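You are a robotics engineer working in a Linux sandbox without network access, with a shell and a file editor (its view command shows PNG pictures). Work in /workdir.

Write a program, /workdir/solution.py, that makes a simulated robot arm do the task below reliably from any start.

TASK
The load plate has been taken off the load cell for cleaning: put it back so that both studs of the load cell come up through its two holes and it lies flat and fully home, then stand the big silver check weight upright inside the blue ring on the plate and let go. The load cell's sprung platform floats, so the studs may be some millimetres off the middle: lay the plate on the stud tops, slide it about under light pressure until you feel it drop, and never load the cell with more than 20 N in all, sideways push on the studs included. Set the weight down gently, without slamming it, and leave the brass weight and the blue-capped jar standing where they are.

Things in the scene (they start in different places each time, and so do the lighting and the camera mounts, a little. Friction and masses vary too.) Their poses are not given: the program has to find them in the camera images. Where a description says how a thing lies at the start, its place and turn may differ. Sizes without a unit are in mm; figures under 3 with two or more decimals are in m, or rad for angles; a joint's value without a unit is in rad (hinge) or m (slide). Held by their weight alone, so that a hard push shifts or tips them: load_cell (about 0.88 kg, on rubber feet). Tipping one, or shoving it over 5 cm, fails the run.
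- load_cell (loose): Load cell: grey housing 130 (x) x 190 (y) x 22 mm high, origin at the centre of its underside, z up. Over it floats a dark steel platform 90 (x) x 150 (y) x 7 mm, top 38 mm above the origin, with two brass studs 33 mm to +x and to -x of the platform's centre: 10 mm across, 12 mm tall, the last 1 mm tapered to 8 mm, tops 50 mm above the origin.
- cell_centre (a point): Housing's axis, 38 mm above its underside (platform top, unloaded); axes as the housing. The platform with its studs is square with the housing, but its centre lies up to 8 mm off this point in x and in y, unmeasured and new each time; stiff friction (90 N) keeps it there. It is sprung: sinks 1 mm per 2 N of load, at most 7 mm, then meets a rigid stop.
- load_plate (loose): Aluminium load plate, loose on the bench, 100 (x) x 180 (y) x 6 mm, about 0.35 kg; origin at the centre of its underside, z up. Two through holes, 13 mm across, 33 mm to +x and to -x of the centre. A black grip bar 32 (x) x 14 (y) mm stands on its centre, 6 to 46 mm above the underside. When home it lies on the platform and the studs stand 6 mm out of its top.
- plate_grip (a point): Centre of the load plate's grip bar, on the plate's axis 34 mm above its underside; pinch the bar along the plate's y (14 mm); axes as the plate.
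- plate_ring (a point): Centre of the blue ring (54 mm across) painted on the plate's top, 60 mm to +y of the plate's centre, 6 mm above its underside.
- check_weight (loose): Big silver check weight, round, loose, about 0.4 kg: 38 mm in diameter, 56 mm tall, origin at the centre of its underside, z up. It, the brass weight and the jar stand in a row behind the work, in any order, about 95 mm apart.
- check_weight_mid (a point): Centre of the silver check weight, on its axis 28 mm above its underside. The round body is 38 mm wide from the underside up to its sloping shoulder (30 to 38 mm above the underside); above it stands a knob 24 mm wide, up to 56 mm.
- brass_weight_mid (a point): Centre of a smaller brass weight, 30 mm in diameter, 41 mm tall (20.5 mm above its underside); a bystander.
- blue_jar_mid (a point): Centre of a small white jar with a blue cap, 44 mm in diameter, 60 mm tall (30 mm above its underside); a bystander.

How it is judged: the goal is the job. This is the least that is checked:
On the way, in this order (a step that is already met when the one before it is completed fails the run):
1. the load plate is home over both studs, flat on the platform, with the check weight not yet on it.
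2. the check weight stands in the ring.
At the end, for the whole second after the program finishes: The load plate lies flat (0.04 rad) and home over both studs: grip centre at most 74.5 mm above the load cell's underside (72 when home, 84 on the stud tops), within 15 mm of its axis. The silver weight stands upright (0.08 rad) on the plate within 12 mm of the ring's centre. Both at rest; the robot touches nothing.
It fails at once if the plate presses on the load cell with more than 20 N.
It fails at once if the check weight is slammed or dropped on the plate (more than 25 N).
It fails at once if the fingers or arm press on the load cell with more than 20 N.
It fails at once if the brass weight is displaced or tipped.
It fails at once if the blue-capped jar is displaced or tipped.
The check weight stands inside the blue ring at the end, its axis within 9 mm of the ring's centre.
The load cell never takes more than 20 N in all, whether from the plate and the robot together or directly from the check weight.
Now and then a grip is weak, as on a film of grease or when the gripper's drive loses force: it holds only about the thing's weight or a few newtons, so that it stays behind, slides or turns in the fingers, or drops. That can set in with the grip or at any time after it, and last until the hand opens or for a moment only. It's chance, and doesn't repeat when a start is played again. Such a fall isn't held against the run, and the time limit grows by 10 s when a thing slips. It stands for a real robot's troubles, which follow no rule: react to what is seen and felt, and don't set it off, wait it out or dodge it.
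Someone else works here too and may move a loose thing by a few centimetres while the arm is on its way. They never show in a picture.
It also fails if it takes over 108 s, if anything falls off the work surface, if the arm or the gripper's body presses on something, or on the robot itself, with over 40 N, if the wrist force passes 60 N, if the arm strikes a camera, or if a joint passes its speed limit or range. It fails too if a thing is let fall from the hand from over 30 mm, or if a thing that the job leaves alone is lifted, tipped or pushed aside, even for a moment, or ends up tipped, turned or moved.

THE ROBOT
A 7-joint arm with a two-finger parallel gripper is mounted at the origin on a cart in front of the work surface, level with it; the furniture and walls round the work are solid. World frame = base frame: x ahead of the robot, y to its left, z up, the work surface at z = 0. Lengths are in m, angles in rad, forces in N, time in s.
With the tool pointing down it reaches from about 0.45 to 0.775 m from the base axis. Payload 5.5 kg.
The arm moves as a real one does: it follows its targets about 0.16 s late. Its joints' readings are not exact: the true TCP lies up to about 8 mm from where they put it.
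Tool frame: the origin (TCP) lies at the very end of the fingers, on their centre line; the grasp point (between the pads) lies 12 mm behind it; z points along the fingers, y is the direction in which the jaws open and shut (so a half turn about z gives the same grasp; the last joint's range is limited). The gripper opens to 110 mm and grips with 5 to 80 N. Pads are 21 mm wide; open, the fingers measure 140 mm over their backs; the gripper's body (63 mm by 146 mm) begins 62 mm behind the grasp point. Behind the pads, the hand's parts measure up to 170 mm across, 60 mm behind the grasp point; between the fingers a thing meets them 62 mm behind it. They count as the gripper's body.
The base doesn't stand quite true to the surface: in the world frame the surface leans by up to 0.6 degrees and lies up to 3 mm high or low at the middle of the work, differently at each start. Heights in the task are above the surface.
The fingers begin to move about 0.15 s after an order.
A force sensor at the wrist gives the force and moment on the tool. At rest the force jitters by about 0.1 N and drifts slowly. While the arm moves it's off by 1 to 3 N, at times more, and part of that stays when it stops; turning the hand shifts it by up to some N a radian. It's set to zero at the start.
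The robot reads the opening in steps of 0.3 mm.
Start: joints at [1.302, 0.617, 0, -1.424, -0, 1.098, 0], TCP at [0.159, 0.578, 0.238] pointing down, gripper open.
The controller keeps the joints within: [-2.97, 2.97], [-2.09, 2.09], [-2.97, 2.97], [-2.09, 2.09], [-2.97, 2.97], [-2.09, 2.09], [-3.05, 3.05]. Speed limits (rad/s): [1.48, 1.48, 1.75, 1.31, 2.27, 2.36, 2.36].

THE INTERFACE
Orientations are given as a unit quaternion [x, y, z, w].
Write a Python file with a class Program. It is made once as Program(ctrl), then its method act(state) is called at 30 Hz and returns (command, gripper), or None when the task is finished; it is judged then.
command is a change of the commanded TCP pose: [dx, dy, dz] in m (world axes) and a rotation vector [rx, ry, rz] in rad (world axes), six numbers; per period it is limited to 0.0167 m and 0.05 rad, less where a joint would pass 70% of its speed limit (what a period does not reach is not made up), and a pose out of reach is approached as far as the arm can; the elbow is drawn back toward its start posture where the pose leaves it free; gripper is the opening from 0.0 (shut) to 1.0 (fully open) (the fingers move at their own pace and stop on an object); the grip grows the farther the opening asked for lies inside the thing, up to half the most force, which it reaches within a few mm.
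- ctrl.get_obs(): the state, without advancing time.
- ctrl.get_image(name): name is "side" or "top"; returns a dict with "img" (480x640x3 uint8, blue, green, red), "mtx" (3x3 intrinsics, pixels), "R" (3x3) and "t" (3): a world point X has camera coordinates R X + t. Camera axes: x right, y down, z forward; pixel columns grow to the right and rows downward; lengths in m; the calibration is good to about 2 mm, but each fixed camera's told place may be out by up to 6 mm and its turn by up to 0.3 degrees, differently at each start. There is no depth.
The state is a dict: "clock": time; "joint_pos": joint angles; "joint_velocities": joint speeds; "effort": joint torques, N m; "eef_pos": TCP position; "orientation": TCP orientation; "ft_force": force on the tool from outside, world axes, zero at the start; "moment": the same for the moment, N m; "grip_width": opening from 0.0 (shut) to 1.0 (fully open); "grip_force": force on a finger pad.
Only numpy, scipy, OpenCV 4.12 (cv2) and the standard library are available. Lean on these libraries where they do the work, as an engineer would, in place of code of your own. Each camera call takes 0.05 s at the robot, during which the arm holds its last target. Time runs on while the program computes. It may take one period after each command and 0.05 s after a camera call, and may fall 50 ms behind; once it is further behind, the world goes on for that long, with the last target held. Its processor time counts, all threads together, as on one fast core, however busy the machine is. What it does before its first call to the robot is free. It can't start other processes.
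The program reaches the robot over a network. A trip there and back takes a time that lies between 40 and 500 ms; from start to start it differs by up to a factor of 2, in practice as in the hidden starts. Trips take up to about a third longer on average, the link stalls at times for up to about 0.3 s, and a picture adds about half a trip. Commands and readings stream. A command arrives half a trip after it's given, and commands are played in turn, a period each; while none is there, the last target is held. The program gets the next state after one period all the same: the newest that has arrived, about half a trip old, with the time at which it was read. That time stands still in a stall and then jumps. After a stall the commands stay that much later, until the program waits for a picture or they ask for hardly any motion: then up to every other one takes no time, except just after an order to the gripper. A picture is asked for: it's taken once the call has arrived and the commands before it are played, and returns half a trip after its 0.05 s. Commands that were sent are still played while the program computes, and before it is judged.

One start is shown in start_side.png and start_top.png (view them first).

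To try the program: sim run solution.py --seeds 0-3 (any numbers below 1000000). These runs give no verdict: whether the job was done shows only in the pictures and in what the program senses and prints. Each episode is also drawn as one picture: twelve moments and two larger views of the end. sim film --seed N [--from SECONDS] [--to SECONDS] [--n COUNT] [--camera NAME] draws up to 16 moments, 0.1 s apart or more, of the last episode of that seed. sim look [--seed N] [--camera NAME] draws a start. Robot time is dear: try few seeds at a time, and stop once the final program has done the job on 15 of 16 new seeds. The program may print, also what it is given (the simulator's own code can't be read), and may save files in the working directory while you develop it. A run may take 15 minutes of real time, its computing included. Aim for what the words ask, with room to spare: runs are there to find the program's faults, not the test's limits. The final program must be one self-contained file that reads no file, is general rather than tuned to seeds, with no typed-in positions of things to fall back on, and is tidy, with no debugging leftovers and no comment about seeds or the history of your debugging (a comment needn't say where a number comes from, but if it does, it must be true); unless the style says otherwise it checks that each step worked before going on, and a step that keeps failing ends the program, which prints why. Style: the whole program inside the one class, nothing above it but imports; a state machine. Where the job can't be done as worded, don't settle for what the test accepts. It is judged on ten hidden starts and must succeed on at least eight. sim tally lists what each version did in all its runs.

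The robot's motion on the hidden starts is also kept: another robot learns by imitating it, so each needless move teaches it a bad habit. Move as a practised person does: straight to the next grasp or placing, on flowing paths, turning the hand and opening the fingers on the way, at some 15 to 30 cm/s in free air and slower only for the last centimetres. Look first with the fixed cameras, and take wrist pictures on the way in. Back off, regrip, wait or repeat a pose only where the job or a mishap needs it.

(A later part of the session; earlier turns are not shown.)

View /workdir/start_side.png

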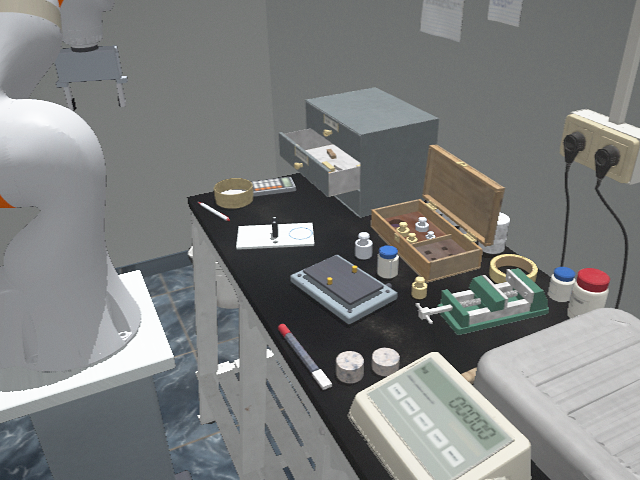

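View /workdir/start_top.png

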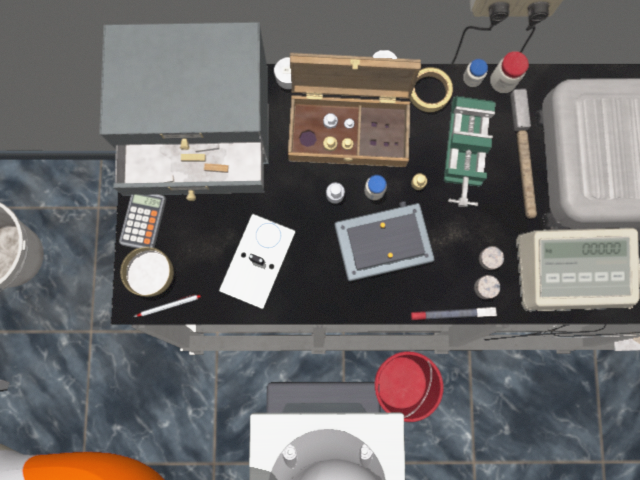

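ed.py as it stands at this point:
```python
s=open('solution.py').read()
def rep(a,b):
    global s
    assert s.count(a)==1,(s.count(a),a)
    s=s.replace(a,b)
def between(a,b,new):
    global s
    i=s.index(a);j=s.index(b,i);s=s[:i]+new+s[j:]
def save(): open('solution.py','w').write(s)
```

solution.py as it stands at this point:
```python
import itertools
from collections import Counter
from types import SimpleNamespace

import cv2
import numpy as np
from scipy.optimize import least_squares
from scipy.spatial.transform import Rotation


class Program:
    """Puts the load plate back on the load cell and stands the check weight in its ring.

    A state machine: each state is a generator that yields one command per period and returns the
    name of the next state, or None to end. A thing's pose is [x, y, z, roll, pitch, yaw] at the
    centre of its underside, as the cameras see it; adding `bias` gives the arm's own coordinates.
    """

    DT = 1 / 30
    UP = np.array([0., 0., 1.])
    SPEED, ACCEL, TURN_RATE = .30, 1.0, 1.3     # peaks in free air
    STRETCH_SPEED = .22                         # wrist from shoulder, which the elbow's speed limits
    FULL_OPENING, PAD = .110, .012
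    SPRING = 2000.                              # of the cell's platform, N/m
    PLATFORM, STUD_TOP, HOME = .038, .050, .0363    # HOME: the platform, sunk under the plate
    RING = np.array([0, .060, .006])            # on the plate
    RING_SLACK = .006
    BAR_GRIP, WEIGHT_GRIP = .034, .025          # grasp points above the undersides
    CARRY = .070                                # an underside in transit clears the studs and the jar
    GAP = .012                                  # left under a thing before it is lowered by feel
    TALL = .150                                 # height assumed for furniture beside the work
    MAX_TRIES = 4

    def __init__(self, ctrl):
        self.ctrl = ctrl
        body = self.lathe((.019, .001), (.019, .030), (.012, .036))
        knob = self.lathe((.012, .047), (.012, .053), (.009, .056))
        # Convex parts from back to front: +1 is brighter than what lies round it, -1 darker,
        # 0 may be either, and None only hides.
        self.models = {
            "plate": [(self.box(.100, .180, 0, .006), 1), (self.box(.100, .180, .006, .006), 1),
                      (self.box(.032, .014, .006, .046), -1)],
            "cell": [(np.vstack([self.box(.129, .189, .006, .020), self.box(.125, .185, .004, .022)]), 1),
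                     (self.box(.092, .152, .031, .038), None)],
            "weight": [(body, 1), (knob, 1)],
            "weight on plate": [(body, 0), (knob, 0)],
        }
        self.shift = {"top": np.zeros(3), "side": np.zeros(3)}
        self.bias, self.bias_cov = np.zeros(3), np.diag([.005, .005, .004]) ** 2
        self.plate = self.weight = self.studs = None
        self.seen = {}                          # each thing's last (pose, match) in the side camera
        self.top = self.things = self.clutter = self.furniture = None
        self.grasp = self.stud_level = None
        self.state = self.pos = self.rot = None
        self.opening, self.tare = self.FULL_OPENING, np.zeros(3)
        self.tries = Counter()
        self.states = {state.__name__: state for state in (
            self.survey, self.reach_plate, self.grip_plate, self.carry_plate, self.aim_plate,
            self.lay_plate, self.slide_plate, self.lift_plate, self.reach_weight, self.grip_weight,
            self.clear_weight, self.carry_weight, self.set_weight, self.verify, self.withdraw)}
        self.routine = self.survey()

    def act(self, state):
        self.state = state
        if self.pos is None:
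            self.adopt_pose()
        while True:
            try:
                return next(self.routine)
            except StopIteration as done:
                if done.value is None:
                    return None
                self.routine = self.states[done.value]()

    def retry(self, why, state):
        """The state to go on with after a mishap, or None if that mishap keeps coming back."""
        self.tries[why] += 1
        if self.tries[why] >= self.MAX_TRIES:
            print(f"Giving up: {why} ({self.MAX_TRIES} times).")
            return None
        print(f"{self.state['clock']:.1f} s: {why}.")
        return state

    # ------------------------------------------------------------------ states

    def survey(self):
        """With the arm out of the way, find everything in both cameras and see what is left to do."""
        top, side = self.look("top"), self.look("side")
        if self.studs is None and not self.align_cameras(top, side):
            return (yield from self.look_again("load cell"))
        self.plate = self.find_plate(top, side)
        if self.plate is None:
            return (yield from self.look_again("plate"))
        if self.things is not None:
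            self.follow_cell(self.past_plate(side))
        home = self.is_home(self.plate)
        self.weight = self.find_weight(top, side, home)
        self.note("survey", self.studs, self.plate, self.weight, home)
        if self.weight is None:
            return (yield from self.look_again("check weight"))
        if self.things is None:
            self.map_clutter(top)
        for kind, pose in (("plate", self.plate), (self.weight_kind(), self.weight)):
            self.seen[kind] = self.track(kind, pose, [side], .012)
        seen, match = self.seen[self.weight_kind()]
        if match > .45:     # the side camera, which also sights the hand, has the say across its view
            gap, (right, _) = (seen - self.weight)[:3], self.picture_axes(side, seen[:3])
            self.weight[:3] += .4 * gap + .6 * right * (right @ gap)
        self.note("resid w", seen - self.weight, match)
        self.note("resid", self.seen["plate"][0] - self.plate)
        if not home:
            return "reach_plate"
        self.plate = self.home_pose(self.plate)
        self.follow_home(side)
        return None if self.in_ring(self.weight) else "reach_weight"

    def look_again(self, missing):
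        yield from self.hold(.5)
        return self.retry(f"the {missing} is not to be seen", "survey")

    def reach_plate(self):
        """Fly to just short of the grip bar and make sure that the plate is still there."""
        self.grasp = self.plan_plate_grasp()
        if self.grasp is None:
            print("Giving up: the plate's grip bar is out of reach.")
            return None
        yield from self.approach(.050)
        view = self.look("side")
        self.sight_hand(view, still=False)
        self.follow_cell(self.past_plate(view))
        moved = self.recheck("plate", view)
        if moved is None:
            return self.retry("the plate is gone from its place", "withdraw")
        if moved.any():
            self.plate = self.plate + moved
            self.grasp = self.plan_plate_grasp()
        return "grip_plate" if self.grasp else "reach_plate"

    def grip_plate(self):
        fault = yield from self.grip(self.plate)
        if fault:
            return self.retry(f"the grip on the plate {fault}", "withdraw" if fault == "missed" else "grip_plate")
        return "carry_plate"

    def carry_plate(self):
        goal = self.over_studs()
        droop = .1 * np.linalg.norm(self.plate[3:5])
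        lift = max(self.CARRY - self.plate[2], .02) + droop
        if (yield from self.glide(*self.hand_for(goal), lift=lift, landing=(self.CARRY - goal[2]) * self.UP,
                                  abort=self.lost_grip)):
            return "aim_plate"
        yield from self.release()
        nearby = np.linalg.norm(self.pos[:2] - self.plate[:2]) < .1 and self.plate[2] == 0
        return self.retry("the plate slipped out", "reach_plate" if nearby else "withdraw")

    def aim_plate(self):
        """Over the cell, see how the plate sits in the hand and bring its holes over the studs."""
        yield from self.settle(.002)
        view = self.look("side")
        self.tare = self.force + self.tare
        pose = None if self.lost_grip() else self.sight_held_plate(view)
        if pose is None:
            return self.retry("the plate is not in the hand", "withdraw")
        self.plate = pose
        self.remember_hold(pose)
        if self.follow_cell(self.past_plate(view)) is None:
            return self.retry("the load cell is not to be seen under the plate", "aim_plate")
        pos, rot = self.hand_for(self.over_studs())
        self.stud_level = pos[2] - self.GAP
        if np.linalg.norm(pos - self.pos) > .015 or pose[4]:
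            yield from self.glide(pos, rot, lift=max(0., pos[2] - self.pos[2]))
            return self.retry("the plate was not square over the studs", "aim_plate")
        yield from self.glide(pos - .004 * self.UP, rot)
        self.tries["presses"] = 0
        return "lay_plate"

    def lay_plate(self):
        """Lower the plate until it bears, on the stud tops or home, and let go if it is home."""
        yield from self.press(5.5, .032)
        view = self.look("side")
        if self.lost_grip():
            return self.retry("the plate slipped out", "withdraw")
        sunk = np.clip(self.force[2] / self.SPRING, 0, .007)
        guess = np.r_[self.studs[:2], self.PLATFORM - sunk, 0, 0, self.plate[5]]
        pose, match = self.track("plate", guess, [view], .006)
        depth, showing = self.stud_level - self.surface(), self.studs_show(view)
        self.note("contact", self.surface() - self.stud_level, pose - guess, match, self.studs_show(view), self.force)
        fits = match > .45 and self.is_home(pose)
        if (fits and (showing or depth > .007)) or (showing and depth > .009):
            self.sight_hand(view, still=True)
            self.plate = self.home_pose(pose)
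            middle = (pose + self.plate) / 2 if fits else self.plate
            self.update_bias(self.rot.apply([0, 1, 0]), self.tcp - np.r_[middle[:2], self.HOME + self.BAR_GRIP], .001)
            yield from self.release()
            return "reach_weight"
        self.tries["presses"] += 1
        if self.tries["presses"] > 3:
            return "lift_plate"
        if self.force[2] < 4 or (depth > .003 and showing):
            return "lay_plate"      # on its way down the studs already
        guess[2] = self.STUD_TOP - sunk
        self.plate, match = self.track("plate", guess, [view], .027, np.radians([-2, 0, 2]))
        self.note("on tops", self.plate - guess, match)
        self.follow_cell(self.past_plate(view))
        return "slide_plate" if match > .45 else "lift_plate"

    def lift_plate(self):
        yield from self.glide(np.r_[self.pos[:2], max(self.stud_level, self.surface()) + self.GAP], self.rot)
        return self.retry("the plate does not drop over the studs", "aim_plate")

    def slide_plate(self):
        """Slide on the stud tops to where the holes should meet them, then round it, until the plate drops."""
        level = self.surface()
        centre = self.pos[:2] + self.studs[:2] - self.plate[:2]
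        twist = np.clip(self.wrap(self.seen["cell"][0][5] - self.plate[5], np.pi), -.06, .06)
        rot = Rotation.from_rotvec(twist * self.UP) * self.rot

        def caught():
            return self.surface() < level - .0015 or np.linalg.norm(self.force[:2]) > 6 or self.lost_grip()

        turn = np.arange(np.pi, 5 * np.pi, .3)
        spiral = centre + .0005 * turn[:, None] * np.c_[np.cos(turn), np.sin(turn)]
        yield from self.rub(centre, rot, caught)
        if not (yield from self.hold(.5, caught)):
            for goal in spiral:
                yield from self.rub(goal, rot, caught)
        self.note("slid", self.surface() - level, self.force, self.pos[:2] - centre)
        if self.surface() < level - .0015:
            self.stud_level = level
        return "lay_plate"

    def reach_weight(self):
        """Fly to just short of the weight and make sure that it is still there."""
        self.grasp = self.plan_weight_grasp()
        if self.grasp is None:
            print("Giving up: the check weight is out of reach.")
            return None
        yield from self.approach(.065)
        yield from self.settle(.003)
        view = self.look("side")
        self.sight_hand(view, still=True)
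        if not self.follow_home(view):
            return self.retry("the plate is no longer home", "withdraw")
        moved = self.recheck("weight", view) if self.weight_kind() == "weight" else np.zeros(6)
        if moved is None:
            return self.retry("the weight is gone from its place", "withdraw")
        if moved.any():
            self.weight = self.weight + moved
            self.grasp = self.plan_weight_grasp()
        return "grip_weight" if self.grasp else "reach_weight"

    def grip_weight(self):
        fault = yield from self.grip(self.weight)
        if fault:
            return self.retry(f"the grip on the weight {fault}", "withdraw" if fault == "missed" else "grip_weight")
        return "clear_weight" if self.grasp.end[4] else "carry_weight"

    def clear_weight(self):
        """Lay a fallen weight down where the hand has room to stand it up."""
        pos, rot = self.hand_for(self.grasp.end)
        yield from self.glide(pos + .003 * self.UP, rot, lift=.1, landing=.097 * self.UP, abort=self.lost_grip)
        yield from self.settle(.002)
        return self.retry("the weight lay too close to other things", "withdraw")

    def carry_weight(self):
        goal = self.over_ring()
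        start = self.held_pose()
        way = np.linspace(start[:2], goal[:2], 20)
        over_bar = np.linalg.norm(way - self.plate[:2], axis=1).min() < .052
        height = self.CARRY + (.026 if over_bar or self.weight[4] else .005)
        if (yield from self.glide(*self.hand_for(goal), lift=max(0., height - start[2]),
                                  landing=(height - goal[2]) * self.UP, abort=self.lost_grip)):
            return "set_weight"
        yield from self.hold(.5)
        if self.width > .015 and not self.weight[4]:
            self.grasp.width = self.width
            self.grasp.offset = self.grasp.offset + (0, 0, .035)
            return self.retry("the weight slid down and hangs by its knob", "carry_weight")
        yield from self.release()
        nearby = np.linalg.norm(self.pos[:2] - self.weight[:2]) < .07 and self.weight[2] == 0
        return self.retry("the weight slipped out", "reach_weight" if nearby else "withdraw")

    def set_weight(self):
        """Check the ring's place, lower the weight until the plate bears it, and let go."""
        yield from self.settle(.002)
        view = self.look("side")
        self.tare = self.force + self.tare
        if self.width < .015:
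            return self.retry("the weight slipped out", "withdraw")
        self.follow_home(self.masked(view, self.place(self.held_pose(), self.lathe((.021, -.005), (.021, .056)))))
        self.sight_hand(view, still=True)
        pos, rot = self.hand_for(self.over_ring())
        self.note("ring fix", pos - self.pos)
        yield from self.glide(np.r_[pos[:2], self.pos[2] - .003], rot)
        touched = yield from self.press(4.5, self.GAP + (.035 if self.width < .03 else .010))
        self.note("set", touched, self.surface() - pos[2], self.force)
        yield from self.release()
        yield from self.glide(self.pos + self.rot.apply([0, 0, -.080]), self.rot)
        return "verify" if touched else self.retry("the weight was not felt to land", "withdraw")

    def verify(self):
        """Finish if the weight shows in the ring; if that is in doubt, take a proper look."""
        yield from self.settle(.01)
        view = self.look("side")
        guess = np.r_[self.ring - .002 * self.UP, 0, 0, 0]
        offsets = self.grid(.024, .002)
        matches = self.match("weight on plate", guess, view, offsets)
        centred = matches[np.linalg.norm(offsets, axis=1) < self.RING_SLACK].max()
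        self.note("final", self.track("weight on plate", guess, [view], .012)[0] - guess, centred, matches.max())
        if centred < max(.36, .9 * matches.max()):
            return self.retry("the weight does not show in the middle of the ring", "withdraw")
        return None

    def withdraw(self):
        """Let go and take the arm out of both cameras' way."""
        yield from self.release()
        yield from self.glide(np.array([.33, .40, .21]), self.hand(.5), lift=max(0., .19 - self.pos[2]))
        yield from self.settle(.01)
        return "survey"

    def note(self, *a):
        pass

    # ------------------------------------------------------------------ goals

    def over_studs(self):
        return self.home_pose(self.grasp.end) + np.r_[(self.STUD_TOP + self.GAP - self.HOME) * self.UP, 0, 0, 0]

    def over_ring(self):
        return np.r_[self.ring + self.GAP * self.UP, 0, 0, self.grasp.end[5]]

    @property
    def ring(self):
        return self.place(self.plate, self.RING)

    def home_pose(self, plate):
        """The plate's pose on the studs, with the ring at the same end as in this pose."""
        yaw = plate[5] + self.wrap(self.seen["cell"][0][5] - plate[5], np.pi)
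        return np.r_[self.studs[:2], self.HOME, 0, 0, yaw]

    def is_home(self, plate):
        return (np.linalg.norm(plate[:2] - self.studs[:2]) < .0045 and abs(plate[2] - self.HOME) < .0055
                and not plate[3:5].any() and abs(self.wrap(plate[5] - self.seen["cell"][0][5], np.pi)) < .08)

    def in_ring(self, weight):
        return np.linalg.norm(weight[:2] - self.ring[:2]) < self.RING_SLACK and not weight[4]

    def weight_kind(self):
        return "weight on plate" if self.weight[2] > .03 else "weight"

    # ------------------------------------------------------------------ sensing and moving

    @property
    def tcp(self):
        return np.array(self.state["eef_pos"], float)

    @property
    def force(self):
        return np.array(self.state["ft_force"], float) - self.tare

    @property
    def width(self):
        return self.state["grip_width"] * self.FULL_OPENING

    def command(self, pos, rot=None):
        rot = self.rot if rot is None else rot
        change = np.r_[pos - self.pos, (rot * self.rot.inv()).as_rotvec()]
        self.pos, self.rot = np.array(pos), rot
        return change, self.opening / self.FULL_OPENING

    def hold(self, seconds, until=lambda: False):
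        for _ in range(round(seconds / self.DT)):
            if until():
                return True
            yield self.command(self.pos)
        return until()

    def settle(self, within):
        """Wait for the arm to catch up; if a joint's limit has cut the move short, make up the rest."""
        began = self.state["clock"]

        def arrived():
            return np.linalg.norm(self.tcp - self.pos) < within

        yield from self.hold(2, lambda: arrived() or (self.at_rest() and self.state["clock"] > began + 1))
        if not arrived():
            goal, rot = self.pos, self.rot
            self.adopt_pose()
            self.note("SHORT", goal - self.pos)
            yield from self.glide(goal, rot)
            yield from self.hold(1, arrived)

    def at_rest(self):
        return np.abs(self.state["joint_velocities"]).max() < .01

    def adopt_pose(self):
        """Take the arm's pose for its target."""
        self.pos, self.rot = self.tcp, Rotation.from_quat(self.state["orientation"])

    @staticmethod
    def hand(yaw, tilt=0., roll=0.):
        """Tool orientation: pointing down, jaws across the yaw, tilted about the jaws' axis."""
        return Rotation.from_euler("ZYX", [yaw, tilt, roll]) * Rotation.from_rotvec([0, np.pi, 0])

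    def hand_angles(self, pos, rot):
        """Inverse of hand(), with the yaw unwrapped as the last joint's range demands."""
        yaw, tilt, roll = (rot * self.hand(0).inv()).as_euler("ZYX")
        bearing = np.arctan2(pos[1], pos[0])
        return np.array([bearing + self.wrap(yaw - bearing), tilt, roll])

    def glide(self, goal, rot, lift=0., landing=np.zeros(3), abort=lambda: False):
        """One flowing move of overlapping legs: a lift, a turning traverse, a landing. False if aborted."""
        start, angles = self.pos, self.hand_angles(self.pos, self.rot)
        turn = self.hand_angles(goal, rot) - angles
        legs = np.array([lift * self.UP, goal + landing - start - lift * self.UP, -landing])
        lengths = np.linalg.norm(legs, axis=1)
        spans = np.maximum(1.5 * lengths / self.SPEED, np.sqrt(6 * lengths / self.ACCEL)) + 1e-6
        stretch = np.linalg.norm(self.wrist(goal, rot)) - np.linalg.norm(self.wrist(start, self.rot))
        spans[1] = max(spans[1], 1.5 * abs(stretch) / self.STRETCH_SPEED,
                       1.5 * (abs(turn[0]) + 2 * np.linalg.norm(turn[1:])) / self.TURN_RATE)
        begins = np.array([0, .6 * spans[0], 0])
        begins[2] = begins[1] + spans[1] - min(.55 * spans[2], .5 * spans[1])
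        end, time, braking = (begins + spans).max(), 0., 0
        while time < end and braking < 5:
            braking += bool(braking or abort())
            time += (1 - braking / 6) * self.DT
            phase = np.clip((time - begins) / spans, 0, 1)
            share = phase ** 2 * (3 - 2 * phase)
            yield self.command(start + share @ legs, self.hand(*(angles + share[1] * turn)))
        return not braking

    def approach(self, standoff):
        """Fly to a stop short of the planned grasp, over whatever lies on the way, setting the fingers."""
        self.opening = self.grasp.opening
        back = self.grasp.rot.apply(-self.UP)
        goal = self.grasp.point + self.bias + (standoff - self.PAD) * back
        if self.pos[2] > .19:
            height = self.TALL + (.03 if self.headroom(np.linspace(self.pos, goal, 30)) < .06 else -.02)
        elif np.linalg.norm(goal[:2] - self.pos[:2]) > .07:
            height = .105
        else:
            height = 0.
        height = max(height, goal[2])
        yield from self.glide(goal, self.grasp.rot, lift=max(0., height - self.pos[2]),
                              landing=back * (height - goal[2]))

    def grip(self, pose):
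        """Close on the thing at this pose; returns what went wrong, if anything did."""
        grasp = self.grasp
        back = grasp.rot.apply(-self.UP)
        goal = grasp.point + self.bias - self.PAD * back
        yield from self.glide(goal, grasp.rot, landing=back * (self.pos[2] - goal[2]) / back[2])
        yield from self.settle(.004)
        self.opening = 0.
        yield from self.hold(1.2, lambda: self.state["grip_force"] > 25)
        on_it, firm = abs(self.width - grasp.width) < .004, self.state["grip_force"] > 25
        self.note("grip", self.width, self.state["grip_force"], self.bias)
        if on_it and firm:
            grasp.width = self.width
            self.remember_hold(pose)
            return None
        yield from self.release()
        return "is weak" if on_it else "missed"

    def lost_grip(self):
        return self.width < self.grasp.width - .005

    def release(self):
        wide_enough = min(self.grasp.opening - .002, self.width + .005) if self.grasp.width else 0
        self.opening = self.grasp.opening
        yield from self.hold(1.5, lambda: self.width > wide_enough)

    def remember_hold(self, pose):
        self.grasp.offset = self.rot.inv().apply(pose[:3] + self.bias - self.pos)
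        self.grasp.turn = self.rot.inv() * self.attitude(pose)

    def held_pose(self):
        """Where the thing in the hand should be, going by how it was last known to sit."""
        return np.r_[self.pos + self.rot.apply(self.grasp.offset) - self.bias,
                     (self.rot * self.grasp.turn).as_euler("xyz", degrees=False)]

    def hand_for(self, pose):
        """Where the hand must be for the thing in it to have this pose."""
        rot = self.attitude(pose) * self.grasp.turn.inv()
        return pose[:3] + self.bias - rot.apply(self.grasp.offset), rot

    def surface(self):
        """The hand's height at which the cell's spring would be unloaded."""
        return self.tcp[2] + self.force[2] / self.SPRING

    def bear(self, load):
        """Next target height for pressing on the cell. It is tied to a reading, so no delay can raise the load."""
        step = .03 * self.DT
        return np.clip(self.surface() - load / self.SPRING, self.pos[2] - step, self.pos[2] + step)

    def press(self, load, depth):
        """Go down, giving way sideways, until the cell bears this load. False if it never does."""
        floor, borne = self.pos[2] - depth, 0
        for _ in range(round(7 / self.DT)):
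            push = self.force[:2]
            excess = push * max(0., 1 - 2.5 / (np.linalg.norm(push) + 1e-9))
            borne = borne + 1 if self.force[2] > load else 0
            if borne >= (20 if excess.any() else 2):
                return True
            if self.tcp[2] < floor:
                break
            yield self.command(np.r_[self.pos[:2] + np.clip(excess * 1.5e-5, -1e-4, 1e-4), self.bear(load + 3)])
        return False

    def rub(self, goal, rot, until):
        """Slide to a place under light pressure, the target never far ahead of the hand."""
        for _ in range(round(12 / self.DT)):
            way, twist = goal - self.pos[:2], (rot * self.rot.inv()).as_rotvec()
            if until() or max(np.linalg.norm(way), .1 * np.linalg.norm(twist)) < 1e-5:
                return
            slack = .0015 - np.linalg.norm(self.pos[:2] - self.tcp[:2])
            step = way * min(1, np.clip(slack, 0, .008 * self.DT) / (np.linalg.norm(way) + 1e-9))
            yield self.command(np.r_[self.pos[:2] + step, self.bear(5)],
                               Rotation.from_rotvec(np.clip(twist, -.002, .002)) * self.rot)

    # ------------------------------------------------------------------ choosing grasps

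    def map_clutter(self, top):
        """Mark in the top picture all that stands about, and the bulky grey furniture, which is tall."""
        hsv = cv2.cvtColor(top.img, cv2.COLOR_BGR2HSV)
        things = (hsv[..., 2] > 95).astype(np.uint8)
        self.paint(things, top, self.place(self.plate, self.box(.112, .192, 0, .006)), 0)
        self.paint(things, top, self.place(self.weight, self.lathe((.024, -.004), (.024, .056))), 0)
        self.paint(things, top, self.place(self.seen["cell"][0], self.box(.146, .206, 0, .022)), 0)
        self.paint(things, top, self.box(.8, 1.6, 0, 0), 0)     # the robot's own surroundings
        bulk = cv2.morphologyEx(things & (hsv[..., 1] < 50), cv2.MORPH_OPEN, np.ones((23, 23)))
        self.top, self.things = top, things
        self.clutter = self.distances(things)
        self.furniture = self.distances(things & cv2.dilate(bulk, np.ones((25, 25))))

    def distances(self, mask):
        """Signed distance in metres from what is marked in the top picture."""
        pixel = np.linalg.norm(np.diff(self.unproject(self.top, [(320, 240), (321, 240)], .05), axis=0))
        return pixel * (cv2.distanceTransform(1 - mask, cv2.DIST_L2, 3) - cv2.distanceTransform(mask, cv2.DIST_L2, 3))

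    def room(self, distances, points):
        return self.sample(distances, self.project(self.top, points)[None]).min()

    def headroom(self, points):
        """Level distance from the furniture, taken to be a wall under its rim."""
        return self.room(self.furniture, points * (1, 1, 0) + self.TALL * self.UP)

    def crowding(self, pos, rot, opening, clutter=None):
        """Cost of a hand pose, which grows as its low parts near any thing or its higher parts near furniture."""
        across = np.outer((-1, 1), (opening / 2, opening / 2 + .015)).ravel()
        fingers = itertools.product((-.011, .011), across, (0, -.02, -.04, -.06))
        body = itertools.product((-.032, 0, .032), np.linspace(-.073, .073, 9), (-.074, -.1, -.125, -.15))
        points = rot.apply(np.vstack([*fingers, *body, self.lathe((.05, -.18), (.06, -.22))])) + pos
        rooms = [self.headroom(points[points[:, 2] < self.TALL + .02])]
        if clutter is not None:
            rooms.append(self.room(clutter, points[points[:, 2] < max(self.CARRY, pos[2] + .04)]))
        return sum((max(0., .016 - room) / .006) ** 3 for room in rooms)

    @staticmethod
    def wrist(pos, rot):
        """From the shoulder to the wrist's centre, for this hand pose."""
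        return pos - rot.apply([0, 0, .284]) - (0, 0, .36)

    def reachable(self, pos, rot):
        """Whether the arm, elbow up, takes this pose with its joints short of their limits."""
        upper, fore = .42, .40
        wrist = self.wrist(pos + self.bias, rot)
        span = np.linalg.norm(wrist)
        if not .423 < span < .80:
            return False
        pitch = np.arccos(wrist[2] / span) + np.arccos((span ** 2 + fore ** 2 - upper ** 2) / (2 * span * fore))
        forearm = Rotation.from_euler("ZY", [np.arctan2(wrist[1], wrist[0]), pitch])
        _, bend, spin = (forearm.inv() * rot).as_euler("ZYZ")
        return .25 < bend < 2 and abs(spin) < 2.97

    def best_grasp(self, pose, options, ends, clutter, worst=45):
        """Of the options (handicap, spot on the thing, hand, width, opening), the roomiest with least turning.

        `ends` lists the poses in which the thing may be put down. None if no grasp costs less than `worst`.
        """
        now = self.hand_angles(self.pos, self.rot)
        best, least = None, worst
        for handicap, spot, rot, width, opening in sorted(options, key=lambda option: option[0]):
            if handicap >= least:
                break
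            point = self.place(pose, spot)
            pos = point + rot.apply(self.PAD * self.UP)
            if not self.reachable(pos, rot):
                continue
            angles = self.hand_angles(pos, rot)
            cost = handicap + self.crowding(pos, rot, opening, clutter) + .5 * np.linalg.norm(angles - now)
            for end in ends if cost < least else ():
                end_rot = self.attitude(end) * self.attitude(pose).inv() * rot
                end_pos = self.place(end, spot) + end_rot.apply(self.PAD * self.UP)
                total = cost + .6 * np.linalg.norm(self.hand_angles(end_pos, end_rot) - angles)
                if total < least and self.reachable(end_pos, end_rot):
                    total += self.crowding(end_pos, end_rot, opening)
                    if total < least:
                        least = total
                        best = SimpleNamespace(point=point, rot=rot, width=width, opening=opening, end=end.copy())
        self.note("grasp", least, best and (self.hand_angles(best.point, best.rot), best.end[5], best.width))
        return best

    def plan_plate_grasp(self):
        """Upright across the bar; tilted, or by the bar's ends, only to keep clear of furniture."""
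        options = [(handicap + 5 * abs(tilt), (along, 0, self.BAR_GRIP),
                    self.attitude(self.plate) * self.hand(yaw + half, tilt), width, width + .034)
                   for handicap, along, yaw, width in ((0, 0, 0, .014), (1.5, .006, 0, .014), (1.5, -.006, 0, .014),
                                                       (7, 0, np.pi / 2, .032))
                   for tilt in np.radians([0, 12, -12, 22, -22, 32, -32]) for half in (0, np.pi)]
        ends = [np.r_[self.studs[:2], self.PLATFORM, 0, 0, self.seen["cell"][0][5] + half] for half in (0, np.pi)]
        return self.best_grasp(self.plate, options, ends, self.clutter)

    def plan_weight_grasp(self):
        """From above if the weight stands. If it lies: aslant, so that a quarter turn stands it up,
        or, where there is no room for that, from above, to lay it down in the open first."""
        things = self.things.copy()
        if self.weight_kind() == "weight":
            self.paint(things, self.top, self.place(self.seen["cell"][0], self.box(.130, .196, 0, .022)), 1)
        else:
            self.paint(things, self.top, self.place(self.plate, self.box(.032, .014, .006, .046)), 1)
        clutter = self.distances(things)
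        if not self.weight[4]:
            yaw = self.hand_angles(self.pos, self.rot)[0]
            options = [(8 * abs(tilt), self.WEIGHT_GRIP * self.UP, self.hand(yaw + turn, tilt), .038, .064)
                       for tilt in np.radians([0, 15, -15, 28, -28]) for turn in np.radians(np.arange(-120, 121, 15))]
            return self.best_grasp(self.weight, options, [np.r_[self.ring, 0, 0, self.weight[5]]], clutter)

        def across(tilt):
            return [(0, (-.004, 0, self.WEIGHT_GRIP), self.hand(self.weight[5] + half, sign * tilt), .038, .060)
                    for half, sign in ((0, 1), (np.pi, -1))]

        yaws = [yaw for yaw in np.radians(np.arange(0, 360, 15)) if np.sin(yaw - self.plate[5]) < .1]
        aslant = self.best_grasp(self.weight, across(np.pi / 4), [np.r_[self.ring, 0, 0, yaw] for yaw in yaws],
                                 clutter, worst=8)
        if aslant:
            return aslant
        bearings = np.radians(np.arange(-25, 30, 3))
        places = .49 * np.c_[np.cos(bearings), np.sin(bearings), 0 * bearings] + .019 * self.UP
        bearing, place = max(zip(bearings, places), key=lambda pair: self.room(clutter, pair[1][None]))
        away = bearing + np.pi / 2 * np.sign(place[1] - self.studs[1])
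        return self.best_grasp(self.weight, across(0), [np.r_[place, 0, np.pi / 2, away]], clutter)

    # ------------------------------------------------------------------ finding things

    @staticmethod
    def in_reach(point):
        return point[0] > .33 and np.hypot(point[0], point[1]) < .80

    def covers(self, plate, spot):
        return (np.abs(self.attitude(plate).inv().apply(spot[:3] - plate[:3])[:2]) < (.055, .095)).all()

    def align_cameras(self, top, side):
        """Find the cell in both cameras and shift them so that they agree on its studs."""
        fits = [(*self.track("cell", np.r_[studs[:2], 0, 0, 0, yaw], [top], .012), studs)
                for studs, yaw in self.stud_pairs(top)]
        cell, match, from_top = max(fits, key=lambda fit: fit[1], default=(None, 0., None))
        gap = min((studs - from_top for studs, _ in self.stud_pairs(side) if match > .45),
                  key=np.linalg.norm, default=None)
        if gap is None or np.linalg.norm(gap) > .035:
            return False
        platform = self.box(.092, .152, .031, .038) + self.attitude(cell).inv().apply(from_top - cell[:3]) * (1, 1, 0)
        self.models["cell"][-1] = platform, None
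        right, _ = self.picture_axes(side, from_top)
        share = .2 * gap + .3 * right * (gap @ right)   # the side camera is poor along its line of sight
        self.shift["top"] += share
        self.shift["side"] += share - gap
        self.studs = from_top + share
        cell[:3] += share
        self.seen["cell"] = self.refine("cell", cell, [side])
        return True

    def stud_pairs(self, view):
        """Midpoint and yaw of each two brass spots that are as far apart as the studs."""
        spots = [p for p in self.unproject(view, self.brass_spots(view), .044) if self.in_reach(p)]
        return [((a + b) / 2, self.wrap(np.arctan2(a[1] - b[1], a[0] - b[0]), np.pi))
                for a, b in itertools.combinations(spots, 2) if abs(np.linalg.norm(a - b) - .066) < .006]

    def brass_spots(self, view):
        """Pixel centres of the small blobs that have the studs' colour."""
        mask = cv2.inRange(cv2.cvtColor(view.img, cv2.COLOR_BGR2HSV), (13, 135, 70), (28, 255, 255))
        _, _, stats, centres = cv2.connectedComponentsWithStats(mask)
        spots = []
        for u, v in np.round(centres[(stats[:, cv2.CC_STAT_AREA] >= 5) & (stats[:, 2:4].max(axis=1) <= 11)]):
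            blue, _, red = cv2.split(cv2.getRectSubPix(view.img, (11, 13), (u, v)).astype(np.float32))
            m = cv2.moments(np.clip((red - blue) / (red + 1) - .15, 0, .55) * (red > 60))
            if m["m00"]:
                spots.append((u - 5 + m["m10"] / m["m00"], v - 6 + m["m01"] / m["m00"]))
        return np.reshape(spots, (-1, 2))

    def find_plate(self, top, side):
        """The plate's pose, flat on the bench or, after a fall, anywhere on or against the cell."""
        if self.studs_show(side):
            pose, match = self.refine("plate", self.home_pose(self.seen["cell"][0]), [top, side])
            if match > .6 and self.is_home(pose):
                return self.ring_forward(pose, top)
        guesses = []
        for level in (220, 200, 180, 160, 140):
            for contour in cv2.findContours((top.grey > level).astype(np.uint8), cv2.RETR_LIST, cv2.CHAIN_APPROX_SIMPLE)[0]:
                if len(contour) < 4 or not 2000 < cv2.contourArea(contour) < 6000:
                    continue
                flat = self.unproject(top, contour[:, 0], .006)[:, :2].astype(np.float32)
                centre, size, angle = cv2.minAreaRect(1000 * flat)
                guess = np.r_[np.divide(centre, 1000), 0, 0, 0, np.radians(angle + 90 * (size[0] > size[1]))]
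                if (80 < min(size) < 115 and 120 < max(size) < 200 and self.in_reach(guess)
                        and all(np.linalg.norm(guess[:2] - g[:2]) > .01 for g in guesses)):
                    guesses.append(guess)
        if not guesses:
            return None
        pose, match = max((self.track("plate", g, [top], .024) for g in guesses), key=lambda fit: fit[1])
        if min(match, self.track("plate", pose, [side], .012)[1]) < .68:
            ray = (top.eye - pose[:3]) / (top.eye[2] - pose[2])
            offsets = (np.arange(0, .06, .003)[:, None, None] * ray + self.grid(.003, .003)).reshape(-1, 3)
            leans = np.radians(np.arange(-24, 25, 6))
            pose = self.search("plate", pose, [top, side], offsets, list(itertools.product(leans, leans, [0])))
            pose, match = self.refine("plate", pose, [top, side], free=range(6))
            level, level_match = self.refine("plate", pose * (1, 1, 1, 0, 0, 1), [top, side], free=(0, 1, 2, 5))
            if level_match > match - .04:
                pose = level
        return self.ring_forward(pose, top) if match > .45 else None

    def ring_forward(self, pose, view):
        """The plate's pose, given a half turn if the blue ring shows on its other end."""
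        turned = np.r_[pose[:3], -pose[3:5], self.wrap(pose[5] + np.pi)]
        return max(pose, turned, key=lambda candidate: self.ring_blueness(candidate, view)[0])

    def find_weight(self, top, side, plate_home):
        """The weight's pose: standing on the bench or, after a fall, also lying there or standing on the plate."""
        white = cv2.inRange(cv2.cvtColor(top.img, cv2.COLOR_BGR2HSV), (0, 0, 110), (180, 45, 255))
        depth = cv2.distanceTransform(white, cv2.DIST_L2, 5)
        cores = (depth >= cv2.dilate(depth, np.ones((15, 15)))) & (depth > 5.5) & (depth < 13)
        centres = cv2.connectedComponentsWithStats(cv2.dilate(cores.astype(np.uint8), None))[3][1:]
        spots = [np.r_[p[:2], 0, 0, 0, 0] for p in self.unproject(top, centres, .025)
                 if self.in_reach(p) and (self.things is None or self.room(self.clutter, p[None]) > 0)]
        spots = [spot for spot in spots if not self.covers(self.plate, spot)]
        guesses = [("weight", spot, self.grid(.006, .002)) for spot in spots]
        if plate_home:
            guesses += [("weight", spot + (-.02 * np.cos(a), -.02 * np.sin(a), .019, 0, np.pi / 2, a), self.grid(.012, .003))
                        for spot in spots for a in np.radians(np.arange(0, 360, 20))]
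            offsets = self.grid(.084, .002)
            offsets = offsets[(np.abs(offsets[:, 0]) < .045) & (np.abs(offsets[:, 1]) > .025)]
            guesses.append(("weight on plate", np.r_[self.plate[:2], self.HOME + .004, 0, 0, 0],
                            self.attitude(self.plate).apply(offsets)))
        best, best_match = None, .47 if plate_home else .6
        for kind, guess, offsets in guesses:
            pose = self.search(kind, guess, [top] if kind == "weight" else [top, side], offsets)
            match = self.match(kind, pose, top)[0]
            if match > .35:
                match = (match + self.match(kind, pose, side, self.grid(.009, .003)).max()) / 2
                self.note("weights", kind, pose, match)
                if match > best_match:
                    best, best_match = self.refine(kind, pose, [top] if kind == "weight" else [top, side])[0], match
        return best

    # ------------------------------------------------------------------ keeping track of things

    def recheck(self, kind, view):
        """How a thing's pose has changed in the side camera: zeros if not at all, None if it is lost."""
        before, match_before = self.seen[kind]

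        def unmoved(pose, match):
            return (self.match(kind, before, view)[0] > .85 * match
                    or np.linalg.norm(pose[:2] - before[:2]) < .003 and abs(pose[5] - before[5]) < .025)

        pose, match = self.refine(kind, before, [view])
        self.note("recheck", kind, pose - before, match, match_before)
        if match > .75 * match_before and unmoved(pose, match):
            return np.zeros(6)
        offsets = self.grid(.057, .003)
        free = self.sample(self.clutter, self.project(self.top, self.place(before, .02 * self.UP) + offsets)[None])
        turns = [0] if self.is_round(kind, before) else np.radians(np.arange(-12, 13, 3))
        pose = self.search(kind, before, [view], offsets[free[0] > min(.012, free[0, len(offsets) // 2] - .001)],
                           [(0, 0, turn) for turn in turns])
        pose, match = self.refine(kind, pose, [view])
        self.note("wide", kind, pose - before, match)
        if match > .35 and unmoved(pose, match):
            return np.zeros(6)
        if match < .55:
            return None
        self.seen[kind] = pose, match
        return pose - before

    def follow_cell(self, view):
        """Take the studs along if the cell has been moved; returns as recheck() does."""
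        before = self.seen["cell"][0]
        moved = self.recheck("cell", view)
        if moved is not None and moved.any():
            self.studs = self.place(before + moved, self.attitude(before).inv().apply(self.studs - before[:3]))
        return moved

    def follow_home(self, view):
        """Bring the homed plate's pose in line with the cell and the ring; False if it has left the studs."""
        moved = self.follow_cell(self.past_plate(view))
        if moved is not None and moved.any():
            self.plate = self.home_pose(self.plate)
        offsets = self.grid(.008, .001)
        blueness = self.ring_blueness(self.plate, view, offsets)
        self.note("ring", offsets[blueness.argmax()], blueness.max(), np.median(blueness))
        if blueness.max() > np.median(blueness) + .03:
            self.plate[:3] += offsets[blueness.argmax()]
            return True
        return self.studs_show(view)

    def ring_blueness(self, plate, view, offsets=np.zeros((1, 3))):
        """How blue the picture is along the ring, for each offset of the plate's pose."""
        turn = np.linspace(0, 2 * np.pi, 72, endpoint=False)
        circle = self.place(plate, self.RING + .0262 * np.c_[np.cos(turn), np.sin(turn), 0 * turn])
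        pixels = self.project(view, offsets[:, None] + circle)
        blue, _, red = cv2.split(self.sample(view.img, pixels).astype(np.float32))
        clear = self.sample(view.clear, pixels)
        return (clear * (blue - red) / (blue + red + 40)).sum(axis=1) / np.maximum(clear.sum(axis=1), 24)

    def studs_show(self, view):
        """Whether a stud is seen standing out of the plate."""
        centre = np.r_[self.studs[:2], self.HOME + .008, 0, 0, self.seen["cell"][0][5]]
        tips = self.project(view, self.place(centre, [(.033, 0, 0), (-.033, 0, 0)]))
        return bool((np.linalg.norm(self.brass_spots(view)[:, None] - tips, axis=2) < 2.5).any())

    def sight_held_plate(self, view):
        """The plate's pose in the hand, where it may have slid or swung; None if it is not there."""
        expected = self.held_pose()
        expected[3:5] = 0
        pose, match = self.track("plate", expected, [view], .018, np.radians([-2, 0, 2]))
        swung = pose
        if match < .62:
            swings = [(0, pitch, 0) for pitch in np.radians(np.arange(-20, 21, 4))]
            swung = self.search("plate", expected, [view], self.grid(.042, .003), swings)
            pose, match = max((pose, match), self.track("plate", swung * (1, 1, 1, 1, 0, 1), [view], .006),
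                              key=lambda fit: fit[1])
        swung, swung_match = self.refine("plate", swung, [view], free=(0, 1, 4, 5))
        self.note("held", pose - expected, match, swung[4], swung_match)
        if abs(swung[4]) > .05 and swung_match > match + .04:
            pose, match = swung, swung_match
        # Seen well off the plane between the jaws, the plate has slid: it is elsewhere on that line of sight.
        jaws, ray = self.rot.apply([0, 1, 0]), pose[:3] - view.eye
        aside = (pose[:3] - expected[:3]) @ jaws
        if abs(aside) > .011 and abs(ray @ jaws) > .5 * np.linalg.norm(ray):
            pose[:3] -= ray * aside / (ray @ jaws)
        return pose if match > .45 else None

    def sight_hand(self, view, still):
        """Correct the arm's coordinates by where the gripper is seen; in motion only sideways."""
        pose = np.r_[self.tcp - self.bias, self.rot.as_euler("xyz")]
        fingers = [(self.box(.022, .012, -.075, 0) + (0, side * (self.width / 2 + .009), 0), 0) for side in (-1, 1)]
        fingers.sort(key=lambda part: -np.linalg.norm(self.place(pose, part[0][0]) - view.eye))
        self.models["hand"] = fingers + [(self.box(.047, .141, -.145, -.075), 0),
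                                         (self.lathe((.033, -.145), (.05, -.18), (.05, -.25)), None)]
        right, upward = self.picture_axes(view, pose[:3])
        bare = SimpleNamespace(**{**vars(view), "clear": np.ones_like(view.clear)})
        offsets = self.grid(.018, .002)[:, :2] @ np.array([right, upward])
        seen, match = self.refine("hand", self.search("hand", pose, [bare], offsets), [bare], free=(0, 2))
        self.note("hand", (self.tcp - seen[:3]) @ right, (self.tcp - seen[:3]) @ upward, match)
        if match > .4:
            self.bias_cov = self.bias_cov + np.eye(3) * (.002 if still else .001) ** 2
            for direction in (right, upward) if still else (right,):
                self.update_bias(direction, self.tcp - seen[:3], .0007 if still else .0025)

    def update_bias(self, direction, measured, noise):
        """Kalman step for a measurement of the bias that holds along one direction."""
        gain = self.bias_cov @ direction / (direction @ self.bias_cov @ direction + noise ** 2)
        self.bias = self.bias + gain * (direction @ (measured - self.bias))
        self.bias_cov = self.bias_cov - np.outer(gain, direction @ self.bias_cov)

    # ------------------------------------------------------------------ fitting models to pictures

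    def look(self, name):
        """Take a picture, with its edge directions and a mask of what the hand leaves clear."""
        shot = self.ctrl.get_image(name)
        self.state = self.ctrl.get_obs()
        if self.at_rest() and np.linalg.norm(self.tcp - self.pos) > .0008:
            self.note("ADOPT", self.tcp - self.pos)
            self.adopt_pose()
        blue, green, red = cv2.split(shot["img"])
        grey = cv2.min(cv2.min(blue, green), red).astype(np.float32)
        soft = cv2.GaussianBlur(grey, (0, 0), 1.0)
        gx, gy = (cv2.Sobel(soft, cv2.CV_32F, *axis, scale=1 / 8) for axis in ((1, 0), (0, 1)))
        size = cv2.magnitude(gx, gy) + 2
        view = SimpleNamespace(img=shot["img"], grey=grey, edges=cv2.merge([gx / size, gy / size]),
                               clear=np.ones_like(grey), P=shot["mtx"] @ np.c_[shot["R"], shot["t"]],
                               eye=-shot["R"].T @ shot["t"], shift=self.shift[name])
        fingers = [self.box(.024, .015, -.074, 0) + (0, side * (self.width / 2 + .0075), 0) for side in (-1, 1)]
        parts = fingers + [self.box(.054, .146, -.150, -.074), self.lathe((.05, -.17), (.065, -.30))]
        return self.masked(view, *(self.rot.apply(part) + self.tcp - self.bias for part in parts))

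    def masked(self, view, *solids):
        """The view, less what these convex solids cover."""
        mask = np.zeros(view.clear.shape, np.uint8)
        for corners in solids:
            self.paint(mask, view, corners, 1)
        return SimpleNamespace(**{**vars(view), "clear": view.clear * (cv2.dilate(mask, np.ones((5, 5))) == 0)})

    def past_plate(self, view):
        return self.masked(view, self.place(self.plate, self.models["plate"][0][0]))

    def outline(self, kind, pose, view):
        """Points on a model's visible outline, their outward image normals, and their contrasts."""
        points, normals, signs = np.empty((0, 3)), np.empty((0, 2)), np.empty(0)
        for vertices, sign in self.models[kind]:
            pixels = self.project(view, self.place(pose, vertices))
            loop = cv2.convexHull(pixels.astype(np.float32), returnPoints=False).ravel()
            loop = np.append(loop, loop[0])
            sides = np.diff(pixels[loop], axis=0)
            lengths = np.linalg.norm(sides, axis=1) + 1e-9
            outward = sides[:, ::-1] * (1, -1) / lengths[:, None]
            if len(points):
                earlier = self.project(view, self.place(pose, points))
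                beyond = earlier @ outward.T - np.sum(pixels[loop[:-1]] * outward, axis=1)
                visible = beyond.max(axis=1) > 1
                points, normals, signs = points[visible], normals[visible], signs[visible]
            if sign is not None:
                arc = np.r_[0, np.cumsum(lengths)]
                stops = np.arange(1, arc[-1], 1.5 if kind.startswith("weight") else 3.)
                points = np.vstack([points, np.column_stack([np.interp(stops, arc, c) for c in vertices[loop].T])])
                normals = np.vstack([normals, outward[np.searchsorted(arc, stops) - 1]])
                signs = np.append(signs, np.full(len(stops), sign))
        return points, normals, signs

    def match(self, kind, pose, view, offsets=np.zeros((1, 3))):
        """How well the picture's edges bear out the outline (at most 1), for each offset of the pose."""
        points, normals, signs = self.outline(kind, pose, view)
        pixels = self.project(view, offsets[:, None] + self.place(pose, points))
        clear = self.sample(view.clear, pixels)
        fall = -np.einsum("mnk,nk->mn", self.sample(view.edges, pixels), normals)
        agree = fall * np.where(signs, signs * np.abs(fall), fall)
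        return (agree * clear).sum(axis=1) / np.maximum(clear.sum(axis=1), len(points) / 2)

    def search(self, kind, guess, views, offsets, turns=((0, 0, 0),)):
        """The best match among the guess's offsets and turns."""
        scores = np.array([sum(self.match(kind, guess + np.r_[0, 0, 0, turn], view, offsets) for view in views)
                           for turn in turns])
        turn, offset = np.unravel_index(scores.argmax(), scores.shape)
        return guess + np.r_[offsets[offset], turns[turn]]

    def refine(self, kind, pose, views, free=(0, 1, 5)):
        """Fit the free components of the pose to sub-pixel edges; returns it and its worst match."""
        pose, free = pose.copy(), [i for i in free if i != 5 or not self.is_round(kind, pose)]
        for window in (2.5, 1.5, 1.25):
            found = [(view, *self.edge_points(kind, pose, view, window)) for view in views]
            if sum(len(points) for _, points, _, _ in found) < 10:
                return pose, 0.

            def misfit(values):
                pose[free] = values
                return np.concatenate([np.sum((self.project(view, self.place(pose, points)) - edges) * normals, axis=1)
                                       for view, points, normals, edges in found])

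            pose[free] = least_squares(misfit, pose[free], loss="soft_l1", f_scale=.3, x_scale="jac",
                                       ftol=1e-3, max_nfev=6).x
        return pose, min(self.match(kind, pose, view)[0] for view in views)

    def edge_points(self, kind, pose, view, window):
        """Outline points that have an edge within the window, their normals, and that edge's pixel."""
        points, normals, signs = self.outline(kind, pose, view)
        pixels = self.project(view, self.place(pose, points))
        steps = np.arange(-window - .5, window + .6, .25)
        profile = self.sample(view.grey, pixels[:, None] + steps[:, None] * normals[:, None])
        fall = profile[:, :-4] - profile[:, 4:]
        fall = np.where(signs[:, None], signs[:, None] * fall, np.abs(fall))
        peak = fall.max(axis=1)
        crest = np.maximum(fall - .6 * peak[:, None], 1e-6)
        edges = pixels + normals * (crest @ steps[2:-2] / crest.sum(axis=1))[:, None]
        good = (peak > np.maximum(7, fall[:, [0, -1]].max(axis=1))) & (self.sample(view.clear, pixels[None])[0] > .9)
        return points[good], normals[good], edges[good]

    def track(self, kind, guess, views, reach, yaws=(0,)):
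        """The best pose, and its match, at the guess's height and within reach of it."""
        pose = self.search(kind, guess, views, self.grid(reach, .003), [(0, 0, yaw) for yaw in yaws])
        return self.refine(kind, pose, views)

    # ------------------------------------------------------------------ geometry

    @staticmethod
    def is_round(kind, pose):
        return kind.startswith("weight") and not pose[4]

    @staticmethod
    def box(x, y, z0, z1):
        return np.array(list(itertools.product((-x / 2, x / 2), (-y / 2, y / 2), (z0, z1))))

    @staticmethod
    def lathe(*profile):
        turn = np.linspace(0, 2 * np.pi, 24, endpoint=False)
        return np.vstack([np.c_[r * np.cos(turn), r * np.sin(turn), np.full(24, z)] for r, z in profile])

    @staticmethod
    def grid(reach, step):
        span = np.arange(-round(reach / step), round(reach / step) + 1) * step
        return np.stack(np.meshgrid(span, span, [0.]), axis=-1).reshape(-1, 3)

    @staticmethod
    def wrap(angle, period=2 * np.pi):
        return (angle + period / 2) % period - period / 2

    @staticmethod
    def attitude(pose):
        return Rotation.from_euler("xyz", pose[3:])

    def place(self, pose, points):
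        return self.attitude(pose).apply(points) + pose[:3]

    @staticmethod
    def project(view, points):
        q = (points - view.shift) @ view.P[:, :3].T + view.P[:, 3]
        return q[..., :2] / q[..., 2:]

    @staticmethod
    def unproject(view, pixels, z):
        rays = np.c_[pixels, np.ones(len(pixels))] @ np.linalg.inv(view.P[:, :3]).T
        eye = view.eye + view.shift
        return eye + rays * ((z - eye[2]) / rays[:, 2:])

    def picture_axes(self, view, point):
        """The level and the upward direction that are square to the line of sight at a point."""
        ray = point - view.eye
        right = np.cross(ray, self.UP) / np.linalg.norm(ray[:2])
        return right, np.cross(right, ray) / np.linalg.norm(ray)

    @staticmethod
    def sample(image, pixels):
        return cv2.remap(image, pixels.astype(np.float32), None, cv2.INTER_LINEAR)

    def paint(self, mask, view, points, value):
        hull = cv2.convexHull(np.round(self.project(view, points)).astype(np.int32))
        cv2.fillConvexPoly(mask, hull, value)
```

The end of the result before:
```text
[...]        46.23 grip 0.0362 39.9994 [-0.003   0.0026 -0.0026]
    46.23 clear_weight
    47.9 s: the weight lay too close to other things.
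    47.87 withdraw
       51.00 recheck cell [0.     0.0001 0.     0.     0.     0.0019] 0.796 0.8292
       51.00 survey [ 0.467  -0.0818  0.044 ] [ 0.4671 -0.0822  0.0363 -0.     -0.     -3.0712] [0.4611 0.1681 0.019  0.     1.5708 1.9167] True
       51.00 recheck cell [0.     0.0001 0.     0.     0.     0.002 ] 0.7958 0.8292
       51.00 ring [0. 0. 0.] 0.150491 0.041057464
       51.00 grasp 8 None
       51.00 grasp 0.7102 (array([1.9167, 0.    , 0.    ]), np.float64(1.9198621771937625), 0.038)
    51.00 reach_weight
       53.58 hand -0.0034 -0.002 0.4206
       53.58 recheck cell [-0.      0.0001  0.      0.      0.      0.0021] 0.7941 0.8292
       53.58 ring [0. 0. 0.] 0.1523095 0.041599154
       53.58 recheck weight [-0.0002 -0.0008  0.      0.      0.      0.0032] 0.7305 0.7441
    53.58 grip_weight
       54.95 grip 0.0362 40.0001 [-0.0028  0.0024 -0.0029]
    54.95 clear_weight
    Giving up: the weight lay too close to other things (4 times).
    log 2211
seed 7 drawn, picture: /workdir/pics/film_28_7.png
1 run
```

```bash
cd /workdir; python3 - <<'E'
from ed import *
rep('''        self.follow_home(side)
''','')
save()
import pickle,numpy as np
np.set_printoptions(precision=3,suppress=True,linewidth=200)
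L=pickle.load(open('logs/2211.pkl','rb'))
for n,st,p,*_ in L['tr']:
    if np.linalg.norm(st['ft_force'])>12: print(n,round(st['clock'],2),st['eef_pos'],p,st['ft_force'])
from solution import *
class C:
    def get_image(s,n): return s.q.pop(0)[1]
    def get_obs(s): return s.st
c=C();c.q=list(L['img'][:2]);c.st=L['img'][1][2];P=Program(c);P.act(c.st)
P.plate=L['vars']['plate'];P.pos=np.array([.33,.4,.21]);P.rot=P.hand(.5)
th=P.things.copy();P.paint(th,P.top,P.place(P.seen['cell'][0],P.box(.13,.196,0,.022)),1);cl=P.distances(th)
for y in (.165,.1):
 for a in np.radians(np.arange(0,360,30)):
  w=np.r_[.47,y,.019,0,np.pi/2,a];o=[]
  for half,sg in((0,1),(np.pi,-1)):
    rot=P.hand(a+half,sg*np.pi/4);pos=P.place(w,(-.004,0,.025))+rot.apply([0,0,.012]);o+=[P.reachable(pos,rot),round(float(P.crowding(pos,rot,.06,cl)),1)]
  rot=P.hand(a,-np.pi/4);pos=P.ring+[0,0,.02];r2=P.hand(a+np.pi,np.pi/4)
  print(y,round(np.degrees(a)),o,'end',P.reachable(pos,rot),P.reachable(pos,r2),P.crowding(pos,rot,.06))
E
```

```text
grip_weight 26.22 [ 0.59  -0.217  0.008] [ 0.59  -0.217  0.008] [12.176  1.928 -0.712]
withdraw 30.86 [0.451 0.194 0.012] [0.451 0.194 0.011] [-2.687 -4.262 14.937]
withdraw 30.89 [0.451 0.194 0.012] [0.451 0.194 0.011] [-6.088 -4.819 27.137]
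withdraw 30.93 [0.451 0.194 0.012] [0.451 0.194 0.011] [-7.906 -5.271 33.486]
withdraw 30.96 [0.451 0.194 0.012] [0.451 0.194 0.011] [-9.173 -5.664 37.192]
withdraw 30.99 [0.451 0.194 0.012] [0.451 0.194 0.011] [-9.98  -5.924 39.734]
withdraw 31.02 [0.451 0.194 0.012] [0.451 0.194 0.011] [-10.431  -6.082  41.323]
withdraw 31.06 [0.451 0.194 0.012] [0.451 0.194 0.011] [-10.735  -6.251  42.43 ]
withdraw 31.08 [0.451 0.194 0.012] [0.451 0.194 0.011] [-10.908  -6.248  42.816]
withdraw 31.12 [0.451 0.194 0.012] [0.451 0.194 0.011] [-10.982  -6.335  43.306]
withdraw 31.15 [0.451 0.194 0.012] [0.451 0.194 0.011] [-11.114  -6.435  43.485]
clear_weight 38.48 [0.453 0.192 0.031] [0.452 0.193 0.084] [-0.709  0.215 22.649]
0.165 0 [np.True_, 989.8, np.True_, 989.8] end False False 0.0
0.165 30 [np.True_, 785.1, np.False_, 785.1] end False False 0.0
0.165 60 [np.True_, 143.6, np.True_, 143.6] end True True 0.0
0.165 90 [np.True_, 532.1, np.True_, 532.1] end True True 0.0
0.165 120 [np.True_, 874.8, np.True_, 874.8] end True True 0.0
0.165 150 [False, 0.0, False, 0.0] end False True 0.0
0.165 180 [False, 0.0, False, 0.0] end False True 0.0
0.165 210 [False, 0.0, False, 0.0] end True True 0.0
0.165 240 [False, 0.0, False, 0.0] end True True 0.0
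0.165 270 [np.True_, 0.0, np.True_, 0.0] end True True 0.0
0.165 300 [np.True_, 0.0, np.True_, 0.0] end False False 0.0
0.165 330 [np.True_, 322.7, np.True_, 322.7] end False False 0.0
0.1 0 [np.True_, 378.9, np.False_, 378.9] end False False 0.0
0.1 30 [np.True_, 560.5, np.False_, 560.5] end False False 0.0
0.1 60 [np.True_, 135.2, np.True_, 135.2] end True True 0.0
0.1 90 [np.True_, 45.5, np.True_, 45.5] end True True 0.0
0.1 120 [np.True_, 0.1, np.True_, 0.1] end True True 0.0
0.1 150 [False, 0.0, False, 0.0] end False True 0.0
0.1 180 [False, 0.0, False, 0.0] end False True 0.0
0.1 210 [False, 297.4, False, 297.4] end True True 0.0
0.1 240 [False, 1039.5, False, 1039.5] end True True 0.0
0.1 270 [np.True_, 400.1, np.True_, 400.1] end True True 0.0
0.1 300 [np.True_, 1198.7, np.True_, 1198.7] end False False 0.0
0.1 330 [np.True_, 157.5, np.True_, 157.5] end False False 0.0
```

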